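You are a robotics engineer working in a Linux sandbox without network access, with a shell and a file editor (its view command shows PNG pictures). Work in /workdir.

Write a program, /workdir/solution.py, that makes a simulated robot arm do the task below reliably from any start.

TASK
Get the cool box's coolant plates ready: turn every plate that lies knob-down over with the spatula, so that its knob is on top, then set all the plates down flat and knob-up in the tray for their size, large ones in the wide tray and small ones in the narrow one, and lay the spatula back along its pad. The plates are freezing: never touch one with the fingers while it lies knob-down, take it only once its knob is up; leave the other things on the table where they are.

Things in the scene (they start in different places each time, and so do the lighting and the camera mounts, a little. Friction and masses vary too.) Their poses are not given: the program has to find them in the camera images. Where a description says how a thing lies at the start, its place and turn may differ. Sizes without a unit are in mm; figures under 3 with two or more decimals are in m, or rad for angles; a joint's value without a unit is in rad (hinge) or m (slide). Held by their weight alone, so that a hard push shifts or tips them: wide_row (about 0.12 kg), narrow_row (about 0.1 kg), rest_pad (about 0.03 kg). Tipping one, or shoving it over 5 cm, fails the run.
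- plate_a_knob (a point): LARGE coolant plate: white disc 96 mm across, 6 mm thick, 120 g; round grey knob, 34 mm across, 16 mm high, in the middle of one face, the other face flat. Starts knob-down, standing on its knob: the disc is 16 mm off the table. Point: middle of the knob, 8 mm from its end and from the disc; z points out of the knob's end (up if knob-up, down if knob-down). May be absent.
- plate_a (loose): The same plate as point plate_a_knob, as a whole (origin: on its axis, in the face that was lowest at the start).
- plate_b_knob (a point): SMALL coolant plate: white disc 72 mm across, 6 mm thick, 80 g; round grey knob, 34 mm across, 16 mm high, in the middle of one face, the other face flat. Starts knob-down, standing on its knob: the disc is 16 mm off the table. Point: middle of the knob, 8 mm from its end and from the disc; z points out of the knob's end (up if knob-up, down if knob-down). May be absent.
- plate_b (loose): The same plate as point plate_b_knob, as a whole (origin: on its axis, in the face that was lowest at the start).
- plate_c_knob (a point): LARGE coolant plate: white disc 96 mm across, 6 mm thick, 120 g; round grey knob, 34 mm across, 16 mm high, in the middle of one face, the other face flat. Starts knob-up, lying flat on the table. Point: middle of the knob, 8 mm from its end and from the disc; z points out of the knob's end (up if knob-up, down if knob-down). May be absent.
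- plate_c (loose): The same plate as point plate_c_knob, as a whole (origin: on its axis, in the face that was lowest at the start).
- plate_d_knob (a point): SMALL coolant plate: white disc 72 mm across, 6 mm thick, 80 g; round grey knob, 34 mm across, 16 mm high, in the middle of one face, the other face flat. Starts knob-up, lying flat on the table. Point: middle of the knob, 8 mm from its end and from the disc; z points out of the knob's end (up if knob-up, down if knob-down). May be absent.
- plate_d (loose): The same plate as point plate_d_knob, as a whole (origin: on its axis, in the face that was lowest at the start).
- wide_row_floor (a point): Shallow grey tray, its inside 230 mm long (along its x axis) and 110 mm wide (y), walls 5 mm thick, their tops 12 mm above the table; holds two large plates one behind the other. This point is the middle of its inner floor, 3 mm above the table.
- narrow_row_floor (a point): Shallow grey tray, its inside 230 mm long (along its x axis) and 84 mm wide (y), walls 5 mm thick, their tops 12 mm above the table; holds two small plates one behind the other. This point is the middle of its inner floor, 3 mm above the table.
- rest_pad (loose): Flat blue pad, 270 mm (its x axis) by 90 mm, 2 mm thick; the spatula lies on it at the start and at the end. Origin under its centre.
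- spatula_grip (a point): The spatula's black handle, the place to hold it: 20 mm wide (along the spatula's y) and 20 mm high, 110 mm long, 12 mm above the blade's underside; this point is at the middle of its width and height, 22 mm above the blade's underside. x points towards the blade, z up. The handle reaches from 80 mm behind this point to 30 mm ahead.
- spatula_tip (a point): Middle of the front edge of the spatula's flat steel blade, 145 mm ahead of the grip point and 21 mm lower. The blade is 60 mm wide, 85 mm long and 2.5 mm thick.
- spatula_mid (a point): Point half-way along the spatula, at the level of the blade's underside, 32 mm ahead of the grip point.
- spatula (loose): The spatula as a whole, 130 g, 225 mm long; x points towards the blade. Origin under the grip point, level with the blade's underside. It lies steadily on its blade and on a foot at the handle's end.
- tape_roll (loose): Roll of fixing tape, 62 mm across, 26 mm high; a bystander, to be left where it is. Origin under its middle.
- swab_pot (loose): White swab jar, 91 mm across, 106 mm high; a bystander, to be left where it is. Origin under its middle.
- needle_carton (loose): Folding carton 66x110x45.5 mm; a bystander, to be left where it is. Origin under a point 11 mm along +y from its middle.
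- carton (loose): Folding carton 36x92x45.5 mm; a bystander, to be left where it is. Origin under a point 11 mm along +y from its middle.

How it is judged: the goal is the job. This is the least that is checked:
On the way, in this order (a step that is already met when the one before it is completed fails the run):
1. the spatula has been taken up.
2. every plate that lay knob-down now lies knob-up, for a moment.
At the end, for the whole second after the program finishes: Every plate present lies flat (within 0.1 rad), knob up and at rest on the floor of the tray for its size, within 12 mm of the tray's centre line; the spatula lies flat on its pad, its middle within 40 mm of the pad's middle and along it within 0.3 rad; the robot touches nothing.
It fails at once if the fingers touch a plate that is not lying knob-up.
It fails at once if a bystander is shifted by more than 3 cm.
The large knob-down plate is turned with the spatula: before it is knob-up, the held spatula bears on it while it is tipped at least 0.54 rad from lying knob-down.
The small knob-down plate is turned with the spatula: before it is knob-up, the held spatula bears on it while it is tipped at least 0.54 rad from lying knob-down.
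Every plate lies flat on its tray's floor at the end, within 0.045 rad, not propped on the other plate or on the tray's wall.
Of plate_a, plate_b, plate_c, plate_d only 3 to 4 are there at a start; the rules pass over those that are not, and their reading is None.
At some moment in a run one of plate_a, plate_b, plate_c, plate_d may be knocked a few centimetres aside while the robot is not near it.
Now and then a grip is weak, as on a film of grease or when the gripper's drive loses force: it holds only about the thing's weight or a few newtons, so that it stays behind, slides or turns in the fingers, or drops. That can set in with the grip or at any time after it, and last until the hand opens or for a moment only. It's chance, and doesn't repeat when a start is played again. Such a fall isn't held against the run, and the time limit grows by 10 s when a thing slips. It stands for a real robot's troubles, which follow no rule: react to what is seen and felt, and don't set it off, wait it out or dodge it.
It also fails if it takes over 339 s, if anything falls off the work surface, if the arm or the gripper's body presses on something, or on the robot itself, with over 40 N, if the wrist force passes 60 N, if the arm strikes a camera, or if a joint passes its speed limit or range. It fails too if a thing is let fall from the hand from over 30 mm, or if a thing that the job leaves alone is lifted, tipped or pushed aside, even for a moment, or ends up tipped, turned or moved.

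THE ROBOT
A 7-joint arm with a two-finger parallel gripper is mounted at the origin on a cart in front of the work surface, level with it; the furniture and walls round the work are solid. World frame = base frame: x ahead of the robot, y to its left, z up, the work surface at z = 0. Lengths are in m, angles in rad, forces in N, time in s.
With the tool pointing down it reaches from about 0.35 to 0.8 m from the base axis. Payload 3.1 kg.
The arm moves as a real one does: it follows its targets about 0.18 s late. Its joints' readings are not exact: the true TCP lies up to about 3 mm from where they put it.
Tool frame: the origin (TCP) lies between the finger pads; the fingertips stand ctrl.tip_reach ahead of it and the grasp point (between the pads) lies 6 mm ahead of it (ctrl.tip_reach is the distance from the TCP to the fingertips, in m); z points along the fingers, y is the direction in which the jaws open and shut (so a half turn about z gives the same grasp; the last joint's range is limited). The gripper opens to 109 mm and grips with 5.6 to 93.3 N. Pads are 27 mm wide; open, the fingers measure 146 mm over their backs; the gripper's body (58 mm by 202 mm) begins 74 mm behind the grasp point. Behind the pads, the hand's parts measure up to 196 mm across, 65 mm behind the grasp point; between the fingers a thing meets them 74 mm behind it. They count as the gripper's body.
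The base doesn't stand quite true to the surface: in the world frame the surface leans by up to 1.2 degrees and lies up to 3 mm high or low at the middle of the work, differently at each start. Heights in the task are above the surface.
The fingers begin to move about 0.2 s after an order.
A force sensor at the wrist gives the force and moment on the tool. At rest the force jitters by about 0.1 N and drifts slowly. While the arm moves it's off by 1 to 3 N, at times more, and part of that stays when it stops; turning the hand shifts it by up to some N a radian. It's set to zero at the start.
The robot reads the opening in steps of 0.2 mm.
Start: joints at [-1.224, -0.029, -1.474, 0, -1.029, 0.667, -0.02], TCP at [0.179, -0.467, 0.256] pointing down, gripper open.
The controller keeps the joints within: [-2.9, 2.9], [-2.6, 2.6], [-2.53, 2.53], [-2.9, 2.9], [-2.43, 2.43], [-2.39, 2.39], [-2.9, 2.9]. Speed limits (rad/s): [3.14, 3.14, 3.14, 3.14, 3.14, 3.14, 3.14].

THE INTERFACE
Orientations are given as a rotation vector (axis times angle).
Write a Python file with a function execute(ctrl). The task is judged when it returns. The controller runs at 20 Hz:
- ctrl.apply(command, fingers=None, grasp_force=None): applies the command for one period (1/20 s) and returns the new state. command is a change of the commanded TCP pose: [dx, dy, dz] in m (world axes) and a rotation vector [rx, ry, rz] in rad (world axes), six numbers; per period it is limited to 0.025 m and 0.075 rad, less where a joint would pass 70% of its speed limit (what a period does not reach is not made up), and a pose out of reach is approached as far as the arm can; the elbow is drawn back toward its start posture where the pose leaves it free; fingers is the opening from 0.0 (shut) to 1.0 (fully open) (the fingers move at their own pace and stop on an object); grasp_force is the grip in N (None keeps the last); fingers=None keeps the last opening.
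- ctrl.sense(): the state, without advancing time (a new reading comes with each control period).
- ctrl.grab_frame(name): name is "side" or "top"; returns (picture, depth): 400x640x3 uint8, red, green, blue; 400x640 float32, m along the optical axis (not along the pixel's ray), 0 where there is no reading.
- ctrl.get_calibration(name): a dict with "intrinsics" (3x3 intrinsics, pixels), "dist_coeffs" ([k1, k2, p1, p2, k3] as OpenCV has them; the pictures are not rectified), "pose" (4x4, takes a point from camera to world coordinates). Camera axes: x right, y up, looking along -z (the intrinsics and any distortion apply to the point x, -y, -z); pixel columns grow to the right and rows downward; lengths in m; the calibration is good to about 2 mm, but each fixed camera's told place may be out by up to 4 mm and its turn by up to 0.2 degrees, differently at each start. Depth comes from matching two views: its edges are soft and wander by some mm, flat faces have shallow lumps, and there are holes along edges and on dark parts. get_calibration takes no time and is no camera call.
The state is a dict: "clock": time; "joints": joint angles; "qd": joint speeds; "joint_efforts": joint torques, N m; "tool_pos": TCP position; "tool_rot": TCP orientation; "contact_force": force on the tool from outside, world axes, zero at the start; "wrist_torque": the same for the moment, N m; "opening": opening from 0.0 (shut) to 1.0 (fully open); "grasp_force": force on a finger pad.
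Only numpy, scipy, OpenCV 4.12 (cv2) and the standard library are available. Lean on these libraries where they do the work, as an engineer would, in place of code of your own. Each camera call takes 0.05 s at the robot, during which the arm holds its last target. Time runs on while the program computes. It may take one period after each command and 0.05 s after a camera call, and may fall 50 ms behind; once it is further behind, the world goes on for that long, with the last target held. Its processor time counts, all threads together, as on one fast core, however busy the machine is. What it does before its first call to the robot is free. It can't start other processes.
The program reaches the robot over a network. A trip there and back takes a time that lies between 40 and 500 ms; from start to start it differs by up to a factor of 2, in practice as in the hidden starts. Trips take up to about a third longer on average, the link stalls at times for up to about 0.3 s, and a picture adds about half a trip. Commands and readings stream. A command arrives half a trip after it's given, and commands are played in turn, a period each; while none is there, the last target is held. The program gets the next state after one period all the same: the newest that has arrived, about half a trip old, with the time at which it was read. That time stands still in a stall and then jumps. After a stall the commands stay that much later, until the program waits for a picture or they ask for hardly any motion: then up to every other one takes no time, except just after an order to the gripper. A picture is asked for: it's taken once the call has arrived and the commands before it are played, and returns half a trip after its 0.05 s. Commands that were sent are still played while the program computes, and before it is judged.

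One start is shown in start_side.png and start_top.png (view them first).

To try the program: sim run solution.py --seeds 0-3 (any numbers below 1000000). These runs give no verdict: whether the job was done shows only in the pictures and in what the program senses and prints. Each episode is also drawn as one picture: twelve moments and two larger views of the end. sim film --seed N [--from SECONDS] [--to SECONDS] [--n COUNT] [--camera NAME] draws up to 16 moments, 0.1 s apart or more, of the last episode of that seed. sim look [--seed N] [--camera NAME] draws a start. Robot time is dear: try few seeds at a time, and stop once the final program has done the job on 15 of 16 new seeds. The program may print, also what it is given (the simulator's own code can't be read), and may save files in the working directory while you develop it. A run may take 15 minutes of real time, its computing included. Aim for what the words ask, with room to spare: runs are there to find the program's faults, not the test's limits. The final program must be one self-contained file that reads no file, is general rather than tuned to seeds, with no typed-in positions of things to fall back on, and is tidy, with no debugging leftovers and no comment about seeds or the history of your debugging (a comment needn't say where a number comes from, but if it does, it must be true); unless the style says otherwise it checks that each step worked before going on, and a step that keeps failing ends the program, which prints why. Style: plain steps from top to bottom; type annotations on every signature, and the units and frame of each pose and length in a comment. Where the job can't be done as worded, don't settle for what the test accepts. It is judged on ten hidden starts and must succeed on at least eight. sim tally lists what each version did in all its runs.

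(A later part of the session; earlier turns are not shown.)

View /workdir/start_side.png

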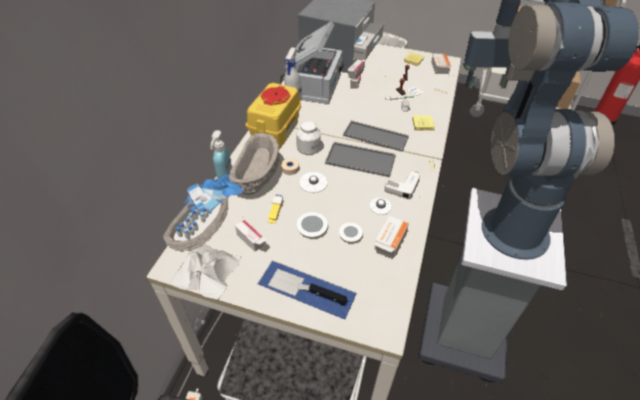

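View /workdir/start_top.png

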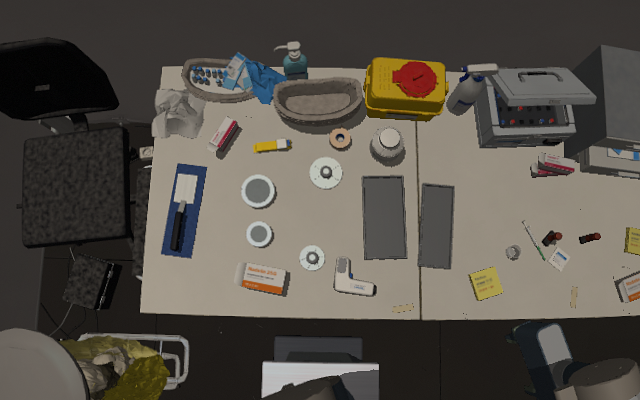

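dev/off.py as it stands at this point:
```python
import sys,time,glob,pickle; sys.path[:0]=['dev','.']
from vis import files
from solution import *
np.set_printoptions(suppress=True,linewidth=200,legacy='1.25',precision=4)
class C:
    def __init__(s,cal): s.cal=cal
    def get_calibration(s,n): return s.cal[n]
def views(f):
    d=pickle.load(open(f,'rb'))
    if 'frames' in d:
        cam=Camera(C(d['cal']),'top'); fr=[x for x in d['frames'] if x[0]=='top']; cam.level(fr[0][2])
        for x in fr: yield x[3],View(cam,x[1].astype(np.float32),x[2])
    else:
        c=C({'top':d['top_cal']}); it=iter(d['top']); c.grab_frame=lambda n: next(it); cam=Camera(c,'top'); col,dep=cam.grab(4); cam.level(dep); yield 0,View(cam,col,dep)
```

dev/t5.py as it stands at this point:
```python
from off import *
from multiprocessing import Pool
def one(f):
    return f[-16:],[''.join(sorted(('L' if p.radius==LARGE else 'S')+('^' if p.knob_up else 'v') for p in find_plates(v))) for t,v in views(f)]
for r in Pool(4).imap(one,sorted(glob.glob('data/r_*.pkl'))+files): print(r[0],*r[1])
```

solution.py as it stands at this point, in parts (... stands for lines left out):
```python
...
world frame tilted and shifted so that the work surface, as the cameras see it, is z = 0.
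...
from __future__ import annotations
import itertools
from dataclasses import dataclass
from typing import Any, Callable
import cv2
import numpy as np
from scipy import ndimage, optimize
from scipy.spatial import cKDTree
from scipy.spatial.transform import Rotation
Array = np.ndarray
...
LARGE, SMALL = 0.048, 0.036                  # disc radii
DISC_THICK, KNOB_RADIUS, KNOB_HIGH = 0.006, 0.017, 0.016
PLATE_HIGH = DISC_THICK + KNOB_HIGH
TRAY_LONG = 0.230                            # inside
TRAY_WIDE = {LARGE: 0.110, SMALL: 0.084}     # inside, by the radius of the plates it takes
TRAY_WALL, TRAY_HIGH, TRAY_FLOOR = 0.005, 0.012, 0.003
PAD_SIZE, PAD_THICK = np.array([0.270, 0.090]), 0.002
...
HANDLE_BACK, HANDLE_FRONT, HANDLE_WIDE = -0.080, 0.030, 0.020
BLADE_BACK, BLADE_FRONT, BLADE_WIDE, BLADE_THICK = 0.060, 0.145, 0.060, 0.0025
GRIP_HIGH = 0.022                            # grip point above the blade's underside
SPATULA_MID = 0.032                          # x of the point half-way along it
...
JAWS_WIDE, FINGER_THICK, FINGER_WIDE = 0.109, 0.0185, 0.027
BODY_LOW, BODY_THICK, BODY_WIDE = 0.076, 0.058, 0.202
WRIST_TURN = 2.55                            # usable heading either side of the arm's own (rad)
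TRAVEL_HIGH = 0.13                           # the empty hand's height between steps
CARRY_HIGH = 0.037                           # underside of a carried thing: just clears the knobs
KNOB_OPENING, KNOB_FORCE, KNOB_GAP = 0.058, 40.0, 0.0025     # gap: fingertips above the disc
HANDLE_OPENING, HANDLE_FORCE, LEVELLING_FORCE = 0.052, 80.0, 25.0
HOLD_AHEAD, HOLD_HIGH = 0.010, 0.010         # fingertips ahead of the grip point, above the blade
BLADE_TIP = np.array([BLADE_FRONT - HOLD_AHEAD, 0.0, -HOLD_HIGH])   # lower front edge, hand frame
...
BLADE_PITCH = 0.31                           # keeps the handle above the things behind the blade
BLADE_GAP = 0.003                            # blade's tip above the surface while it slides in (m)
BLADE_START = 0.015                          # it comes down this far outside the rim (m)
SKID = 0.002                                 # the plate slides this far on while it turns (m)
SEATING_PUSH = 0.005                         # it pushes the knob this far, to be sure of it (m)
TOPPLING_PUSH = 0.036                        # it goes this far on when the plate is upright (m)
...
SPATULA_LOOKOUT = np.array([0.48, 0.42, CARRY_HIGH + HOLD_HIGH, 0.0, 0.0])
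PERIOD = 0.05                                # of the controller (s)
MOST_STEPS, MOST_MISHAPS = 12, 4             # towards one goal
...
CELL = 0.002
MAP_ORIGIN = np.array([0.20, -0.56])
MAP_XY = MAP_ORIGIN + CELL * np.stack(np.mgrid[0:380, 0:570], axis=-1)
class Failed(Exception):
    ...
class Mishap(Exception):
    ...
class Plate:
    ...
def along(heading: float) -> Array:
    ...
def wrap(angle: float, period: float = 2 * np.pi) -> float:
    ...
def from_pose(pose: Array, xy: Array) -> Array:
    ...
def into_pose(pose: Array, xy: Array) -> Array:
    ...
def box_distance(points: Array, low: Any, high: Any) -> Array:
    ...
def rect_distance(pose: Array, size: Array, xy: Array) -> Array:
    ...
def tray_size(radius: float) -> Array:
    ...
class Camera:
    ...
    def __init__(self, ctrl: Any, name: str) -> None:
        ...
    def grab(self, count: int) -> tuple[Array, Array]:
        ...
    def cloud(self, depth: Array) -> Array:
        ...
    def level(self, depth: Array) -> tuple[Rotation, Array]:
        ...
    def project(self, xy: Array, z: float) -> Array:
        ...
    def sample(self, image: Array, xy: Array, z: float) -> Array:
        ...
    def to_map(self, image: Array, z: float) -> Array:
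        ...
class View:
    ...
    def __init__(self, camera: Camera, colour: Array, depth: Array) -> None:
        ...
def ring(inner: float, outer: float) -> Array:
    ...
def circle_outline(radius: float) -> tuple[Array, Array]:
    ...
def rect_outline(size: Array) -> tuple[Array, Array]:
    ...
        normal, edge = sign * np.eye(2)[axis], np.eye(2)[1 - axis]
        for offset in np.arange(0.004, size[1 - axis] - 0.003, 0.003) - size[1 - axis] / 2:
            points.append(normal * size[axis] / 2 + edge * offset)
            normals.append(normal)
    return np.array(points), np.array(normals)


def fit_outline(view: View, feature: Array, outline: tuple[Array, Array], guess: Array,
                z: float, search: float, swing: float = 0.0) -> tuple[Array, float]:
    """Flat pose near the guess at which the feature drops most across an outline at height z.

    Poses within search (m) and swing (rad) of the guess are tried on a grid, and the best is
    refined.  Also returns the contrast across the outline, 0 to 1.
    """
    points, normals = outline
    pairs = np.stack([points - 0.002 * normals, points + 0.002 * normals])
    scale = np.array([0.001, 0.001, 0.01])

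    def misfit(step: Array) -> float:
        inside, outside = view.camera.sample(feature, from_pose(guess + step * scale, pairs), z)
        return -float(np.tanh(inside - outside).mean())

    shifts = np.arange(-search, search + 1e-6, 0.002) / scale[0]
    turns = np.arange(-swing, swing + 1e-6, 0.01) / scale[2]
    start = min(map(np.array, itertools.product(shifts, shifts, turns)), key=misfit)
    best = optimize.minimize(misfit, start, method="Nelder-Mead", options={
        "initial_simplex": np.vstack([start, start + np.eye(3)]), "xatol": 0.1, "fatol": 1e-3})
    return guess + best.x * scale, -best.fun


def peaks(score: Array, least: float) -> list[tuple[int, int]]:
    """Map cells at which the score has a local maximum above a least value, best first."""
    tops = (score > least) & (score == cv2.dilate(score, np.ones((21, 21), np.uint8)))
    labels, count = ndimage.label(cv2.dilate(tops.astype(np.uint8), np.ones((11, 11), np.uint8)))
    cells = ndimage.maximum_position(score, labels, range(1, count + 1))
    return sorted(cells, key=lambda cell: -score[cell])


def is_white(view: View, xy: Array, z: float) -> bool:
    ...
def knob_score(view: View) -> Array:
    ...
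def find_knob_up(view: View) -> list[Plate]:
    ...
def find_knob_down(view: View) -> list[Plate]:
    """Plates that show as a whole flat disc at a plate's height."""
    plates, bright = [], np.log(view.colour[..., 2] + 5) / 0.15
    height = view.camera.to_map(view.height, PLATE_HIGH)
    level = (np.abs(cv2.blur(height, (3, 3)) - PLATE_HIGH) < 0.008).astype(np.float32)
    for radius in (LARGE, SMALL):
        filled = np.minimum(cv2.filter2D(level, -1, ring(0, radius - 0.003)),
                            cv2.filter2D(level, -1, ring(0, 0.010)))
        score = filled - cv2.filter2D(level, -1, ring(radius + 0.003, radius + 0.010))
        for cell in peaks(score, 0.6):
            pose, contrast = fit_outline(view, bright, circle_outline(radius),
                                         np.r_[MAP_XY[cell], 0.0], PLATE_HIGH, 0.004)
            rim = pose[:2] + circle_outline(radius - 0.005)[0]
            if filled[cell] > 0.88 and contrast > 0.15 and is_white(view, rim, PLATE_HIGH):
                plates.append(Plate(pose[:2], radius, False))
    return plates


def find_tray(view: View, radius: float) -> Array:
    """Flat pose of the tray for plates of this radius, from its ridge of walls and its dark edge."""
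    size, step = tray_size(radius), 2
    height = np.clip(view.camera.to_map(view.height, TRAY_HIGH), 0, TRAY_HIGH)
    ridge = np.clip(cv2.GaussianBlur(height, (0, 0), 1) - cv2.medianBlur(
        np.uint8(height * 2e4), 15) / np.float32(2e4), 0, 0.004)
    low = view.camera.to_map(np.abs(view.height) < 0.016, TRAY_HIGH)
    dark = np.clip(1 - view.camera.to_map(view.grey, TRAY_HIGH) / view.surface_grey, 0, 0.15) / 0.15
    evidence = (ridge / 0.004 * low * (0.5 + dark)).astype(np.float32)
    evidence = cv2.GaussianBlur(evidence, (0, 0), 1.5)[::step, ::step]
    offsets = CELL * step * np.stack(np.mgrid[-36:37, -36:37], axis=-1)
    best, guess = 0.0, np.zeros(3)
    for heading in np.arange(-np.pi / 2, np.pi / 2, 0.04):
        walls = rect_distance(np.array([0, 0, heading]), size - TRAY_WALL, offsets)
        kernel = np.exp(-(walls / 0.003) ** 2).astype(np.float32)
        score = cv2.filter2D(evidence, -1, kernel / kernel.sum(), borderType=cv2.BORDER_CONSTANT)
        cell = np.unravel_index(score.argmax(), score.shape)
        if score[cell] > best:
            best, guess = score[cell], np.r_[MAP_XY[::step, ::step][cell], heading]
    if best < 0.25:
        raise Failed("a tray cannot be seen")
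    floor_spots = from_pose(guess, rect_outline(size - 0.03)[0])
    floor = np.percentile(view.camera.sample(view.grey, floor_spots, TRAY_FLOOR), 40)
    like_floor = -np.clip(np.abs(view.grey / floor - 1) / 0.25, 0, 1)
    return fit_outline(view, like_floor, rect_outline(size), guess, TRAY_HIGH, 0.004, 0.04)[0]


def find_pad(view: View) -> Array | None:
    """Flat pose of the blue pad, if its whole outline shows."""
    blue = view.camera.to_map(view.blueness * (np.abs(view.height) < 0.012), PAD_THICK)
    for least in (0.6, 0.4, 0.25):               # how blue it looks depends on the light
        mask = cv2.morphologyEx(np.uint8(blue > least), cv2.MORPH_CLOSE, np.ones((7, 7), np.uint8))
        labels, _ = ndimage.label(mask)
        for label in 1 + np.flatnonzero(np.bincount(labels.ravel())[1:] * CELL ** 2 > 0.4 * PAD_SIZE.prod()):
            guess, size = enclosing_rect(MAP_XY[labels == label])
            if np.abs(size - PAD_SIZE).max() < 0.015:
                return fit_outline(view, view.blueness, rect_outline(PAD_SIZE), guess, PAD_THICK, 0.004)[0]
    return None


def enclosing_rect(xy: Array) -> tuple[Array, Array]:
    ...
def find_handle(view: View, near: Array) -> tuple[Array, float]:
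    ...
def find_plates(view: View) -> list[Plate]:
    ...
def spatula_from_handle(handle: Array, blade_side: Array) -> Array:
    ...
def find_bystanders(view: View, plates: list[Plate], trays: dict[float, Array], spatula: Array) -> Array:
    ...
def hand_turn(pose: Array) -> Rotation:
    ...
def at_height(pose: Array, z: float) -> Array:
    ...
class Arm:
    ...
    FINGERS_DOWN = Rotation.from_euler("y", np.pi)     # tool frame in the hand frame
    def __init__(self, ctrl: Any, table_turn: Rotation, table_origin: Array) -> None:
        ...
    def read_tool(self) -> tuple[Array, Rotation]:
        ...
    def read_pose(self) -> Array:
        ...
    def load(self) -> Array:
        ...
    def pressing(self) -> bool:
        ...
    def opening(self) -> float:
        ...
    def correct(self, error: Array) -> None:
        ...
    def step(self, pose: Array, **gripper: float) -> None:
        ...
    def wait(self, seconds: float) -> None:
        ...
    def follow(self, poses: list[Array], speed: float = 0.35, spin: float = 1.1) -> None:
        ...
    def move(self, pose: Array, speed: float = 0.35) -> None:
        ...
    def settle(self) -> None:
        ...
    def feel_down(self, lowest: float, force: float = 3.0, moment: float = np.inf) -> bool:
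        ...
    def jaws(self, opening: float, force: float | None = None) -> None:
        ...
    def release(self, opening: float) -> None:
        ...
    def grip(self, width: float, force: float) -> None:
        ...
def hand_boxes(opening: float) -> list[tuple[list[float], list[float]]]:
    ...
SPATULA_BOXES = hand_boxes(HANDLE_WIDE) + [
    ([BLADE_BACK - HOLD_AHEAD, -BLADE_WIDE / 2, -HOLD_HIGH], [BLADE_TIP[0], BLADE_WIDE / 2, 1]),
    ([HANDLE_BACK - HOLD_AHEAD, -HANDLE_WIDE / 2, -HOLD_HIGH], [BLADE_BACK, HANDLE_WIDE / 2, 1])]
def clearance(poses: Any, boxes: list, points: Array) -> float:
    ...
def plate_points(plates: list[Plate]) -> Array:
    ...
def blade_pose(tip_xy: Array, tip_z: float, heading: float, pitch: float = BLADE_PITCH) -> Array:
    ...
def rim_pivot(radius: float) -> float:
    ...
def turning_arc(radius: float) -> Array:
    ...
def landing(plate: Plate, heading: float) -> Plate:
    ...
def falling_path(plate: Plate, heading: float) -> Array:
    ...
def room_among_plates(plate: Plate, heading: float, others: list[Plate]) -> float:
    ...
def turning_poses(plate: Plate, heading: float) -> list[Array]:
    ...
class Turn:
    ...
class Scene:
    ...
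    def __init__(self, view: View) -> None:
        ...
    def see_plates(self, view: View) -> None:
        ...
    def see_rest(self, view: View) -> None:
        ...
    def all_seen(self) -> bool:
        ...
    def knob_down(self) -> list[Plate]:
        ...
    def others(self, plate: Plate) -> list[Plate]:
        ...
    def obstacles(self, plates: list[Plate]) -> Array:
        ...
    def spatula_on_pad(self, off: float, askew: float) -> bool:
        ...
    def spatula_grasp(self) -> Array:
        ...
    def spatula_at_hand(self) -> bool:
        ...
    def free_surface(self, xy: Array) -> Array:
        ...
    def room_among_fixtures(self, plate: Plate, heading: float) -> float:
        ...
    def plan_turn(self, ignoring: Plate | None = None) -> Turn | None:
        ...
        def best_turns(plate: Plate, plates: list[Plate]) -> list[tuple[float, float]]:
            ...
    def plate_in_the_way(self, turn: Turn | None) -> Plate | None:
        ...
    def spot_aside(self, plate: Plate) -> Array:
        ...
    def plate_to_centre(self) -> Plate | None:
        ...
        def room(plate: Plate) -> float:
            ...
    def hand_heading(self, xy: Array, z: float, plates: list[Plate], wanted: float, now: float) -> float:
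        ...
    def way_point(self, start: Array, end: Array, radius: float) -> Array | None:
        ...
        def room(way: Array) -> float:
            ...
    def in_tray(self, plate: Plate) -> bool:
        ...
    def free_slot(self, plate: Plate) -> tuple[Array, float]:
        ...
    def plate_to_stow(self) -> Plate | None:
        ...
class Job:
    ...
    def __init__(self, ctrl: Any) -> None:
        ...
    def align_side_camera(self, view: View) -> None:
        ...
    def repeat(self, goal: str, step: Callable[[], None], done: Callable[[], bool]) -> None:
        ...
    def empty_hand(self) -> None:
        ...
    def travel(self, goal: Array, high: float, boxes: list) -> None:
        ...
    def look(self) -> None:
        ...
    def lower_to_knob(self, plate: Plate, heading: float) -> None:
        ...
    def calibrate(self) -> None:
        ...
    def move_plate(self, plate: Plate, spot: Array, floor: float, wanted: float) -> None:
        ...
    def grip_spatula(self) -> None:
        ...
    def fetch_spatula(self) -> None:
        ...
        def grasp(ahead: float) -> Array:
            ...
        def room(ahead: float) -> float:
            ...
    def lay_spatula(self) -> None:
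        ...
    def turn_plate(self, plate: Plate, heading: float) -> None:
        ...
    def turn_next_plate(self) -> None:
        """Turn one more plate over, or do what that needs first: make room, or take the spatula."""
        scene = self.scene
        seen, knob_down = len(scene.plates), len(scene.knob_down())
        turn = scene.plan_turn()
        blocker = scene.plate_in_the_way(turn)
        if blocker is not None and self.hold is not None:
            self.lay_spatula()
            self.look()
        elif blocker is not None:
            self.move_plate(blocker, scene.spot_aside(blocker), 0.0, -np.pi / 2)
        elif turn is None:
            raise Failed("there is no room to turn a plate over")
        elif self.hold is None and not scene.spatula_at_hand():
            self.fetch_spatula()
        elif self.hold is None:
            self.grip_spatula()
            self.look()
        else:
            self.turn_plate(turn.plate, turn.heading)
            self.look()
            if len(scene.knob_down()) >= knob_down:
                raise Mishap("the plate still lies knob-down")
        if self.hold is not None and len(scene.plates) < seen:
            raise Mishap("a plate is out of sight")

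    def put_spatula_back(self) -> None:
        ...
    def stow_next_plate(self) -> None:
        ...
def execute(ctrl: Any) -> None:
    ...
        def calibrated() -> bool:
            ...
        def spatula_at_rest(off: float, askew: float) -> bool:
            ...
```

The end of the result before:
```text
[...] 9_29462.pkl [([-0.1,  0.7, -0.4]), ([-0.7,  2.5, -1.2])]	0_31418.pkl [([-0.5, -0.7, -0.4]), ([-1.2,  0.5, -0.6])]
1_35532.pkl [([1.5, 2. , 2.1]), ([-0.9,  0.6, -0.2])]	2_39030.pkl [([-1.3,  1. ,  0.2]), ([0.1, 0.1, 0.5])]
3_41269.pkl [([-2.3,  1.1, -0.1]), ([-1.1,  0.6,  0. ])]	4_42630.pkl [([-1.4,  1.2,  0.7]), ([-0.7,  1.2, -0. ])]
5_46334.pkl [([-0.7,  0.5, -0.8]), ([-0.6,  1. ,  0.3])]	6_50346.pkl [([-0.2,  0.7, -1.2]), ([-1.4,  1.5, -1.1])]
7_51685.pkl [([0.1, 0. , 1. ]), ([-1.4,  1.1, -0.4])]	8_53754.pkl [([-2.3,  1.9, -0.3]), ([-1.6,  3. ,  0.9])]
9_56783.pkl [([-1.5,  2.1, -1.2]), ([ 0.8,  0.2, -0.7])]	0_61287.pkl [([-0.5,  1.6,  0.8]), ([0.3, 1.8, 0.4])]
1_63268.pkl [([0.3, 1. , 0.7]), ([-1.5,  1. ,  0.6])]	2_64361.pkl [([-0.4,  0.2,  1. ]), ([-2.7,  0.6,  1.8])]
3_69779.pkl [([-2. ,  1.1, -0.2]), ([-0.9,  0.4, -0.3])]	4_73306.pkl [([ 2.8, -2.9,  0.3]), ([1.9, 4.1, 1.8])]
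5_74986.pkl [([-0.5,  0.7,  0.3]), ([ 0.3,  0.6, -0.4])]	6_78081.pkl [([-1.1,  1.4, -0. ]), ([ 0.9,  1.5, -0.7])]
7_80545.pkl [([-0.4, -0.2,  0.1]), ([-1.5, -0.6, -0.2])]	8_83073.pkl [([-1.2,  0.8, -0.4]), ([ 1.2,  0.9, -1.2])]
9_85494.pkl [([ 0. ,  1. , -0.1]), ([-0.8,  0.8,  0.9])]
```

```bash
cd /workdir; cat > dev/t10.py <<'E'
from off import *
vs=list(views('data/r_516_380.pkl')); print(find_plates(vs[3][1]))
ims=[]
for k in('g31','g64','g40','g58'):
    v=next(views([f for f in files if k+'_' in f][0]))[1]
    for r in(LARGE,SMALL):
        p=find_tray(v,r); g=np.stack(np.meshgrid(np.arange(.14,-.14,-.0006),np.arange(.07,-.07,-.0006),indexing='ij'),-1)
        im=np.dstack([v.camera.sample(v.grey,from_pose(p,g),TRAY_HIGH)*1.6]*3).clip(0,255); d=rect_distance(np.zeros(3),tray_size(r),g)
        im[(abs(d)<.0003)&(np.arange(len(g))[:,None]%16<8)]=(0,0,255); ims.append(im)
cv2.imwrite('pics/a.png',np.hstack(ims).astype(np.uint8))
E
python3 dev/t10.py
```

View /workdir/pics/a.png

```text
[Plate(xy=array([0.6827, 0.0633]), radius=0.036, knob_up=True, base=-0.0003896441705133107, tilt=0.038778135911811264), Plate(xy=array([0.5216, 0.041 ]), radius=0.048, knob_up=True, base=-0.00023867795990696085, tilt=0.032726330779373945), Plate(xy=array([0.5699, 0.1955]), radius=0.036, knob_up=False, base=0.0, tilt=0.0), Plate(xy=array([0.5475, 0.1858]), radius=0.036, knob_up=False, base=0.0, tilt=0.0)]
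```

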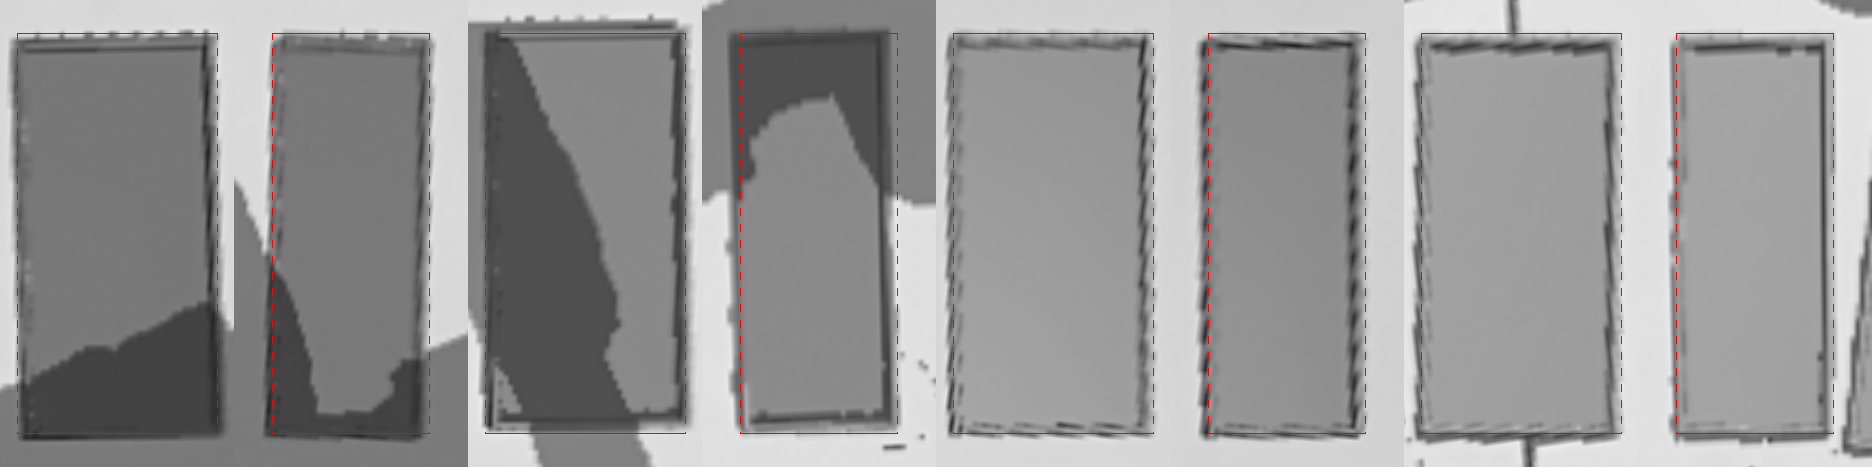

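```bash
cd /workdir; python3 - <<'E'
s=open('solution.py').read()
def rep(a,b):
    global s
    assert s.count(a)==1,(s.count(a),a); s=s.replace(a,b)
a=s.index("    floor_spots = from_pose(guess"); b=s.index("def find_pad")
s=s[:a]+'''    return refine_tray(view, guess, size)


def refine_tray(view: View, guess: Array, size: Array) -> Array:
    """Flat pose of a tray of an outside size (m): the median by three cues, as shadows can fool one."""
    floor_spots = from_pose(guess, rect_outline(size - 0.03)[0])
    floor = np.percentile(view.camera.sample(view.grey, floor_spots, TRAY_FLOOR), 40)
    like_floor = -np.clip(np.abs(view.grey / floor - 1) / 0.25, 0, 1)
    dark = -np.log(view.grey + 5) / 0.5
    poses = [fit_outline(view, feature, rect_outline(size), guess, z, 0.004, 0.04)[0]
             for feature, z in ((like_floor, TRAY_HIGH), (dark, TRAY_HIGH / 2))]
    height, walls = cv2.GaussianBlur(np.clip(view.height, 0, TRAY_HIGH), (0, 0), 0.7), rect_outline(size - TRAY_WALL)[0]
    poses.append(polish(lambda pose: 1000 * view.camera.sample(height, from_pose(pose, walls), TRAY_HIGH).mean(), guess))
    return np.median(poses, axis=0)


'''+s[b:]
a=s.index("    scale = np.array([0.001, 0.001, 0.01])"); b=s.index("def peaks(")
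s=s[:a]+'''
    def contrast(pose: Array) -> float:
        inside, outside = view.camera.sample(feature, from_pose(pose, pairs), z)
        return float(np.tanh(inside - outside).mean())

    shifts, turns = np.arange(-search, search + 1e-6, 0.002), np.arange(-swing, swing + 1e-6, 0.01)
    best = polish(contrast, max((guess + step for step in itertools.product(shifts, shifts, turns)), key=contrast))
    return best, contrast(best)


'''+s[b:]
rep("def fit_outline(",'''def polish(worth: Callable[[Array], float], guess: Array) -> Array:
    """The flat pose near a guess at which a function of it has its maximum."""
    scale = np.array([0.001, 0.001, 0.01])
    best = optimize.minimize(lambda step: -worth(guess + step * scale), np.zeros(3), method="Nelder-Mead", options={
        "initial_simplex": np.vstack([np.zeros(3), np.eye(3)]), "xatol": 0.1, "fatol": 1e-3})
    return guess + best.x * scale


def fit_outline(''')
rep("""    height, walls = cv2.GaussianBlur(np.clip(view.height, 0, TRAY_HIGH), (0, 0), 0.7), rect_outline(size - TRAY_WALL)[0]
    poses.append(polish(lambda pose: 1000 * view.camera.sample(height, from_pose(pose, walls), TRAY_HIGH).mean(), guess))
""","""    ridge = cv2.GaussianBlur(np.clip(view.height / TRAY_HIGH, 0, 1), (0, 0), 0.7)
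    walls = rect_outline(size - TRAY_WALL)[0]
    poses.append(polish(lambda pose: view.camera.sample(ridge, from_pose(pose, walls), TRAY_HIGH).mean(), guess))
""")
rep('''"""Plates that show as a whole flat disc at a plate's height."""''','''"""Plates that show as a whole flat disc at a plate's height, grey inside a white rim."""''')
rep("""            rim = pose[:2] + circle_outline(radius - 0.005)[0]
            if filled[cell] > 0.88 and contrast > 0.15 and is_white(view, rim, PLATE_HIGH):
""","""            rim, middle = (pose[:2] + circle_outline(radius - inset)[0] for inset in (0.005, 0.020))
            paler = np.median(np.subtract(*view.camera.sample(bright, np.array([rim, middle]), PLATE_HIGH)))
            if filled[cell] > 0.88 and contrast > 0.15 and paler > 0.5 and is_white(view, rim, PLATE_HIGH):
""")
a=s.index("        seen, knob_down = len("); b=s.index("        elif self.hold is None:\n            self.grip_spatula()")
s=s[:a]+'''        if self.hold is None and not scene.spatula_at_hand():
            self.fetch_spatula()
            return
        seen, knob_down = len(scene.plates), len(scene.knob_down())
        turn = scene.plan_turn()
        blocker = scene.plate_in_the_way(turn)
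        if blocker is not None and self.hold is not None:
            self.lay_spatula()
            self.look()
        elif blocker is not None:
            self.move_plate(blocker, scene.spot_aside(blocker), 0.0, -np.pi / 2)
        elif turn is None:
            raise Failed("there is no room to turn a plate over")
'''+s[b:]
open('solution.py','w').write(s)
E
cat > dev/t11.py <<'E'
from off import *
import solution
from multiprocessing import Pool
src=open('solution.py').read().replace("    return np.median(poses, axis=0)\n","    DBG.append(np.array(poses)); return np.median(poses, axis=0)\n").replace("            if filled[cell] > 0.88 and c","            DB2.append((paler,filled[cell],contrast,*pose[:2]))\n            if filled[cell] > 0.88 and c")
import types; M=types.ModuleType('m'); sys.modules['m']=M; M.DBG=[]; M.DB2=[]; exec(src,M.__dict__)
def one(f):
    M.DBG.clear(); M.DB2.clear(); n=[]
    for t,v in views(f):
        for r in(LARGE,SMALL): M.find_tray(v,r)
        n.append(len(M.find_plates(v))); assert M.find_pad(v) is not None or t>0
    return np.array(M.DBG),np.array(M.DB2),n
R=Pool(4).map(one,files); D=np.concatenate([r[0] for r in R]); E=(D-np.median(D,1,keepdims=True))*1e3
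print(E.mean(0),E.std(0),np.abs(E).max(0),sep='\n'); print('second-nearest',np.sort(np.abs(E),1)[:,1].max(0)); print(sum(r[2][0] for r in R))
P=np.concatenate([r[1] for r in R]); print('paler true',np.sort(P[(P[:,4]>0)&(P[:,1]>.88),0])[:6])
for r in Pool(4).map(one,sorted(glob.glob('data/r_*.pkl'))):
    m=np.median(r[0],1); print((np.ptp(m[::2],axis=0)*1e3).round(1),(np.ptp(m[1::2],axis=0)*1e3).round(1),*r[2])
E
OMP_NUM_THREADS=1 python3 dev/t11.py
```

```text
[[ 0.6923 -0.9453 -0.2867]
 [-0.7654  1.1407  0.2659]
 [-0.0343 -0.0316  0.2435]]
[[0.8209 0.8497 4.546 ]
 [1.0501 1.0263 3.2097]
 [0.7781 0.2411 6.2261]]
[[ 2.8293  4.0752 24.4132]
 [ 4.8724  4.3914 13.8432]
 [ 3.329   1.224  20.394 ]]
second-nearest [ 2.8293  1.9551 10.9627]
183
paler true [1.6076 1.6627 1.711  1.7534 1.8311 1.9148]
[ 1.1  0.7 10.1] [0.1 0.7 1. ] 3 3 3 3 3 3 3 3 3 3 3 3 3 3
[ 1.   0.3 10.1] [0.1 0.8 3.8] 4 4 4 4 4 4 4 4
[0.  0.6 1.6] [0.  0.3 0.5] 4 4 4 4 4
[0.1 0.4 1.5] [1.5 1.  1.7] 3 3 3 2 2 3 3 3 3 3 3
[0.4 0.9 0.9] [0.3 1.3 1.9] 3 3 3 3 3 3 3 3 3 3
[0.2 0.4 9. ] [1.8 0.6 0.3] 3 3 3 3 3 3 3 3 3 3
[0.9 0.4 0.2] [0.7 0.4 0. ] 4 4 4 4 4
[0.1 0.1 0.2] [0.  1.5 3. ] 3 3 3 3
[1.2 2.  0.3] [1.4 0.9 0.3] 3 3 3 3 3 3 3 3 3 3 3 3 3 3 3
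[0.7 1.5 1.8] [1.4 0.3 2.9] 3 3 3 3 3 3 3 3 3 3
[0.9 0.8 5.5] [0.8 1.1 5.1] 3 3 3 3 3 3 3 3 3 3 3 3 3 3
[1.  1.  4.9] [0.5 1.3 8.3] 4 4 4 4 4 4 4 4 4 4 4 4 4 4 4 4
[1.1 0.5 0.6] [1.  1.2 4.7] 4 4 4 4 4 4 4
[0.1 0.6 2.1] [0.2 0.3 0.5] 4 4 4 4 4
[0.2 0.6 2.3] [1.1 0.6 0.6] 3 3 3 3 3 3 3 3 3
```

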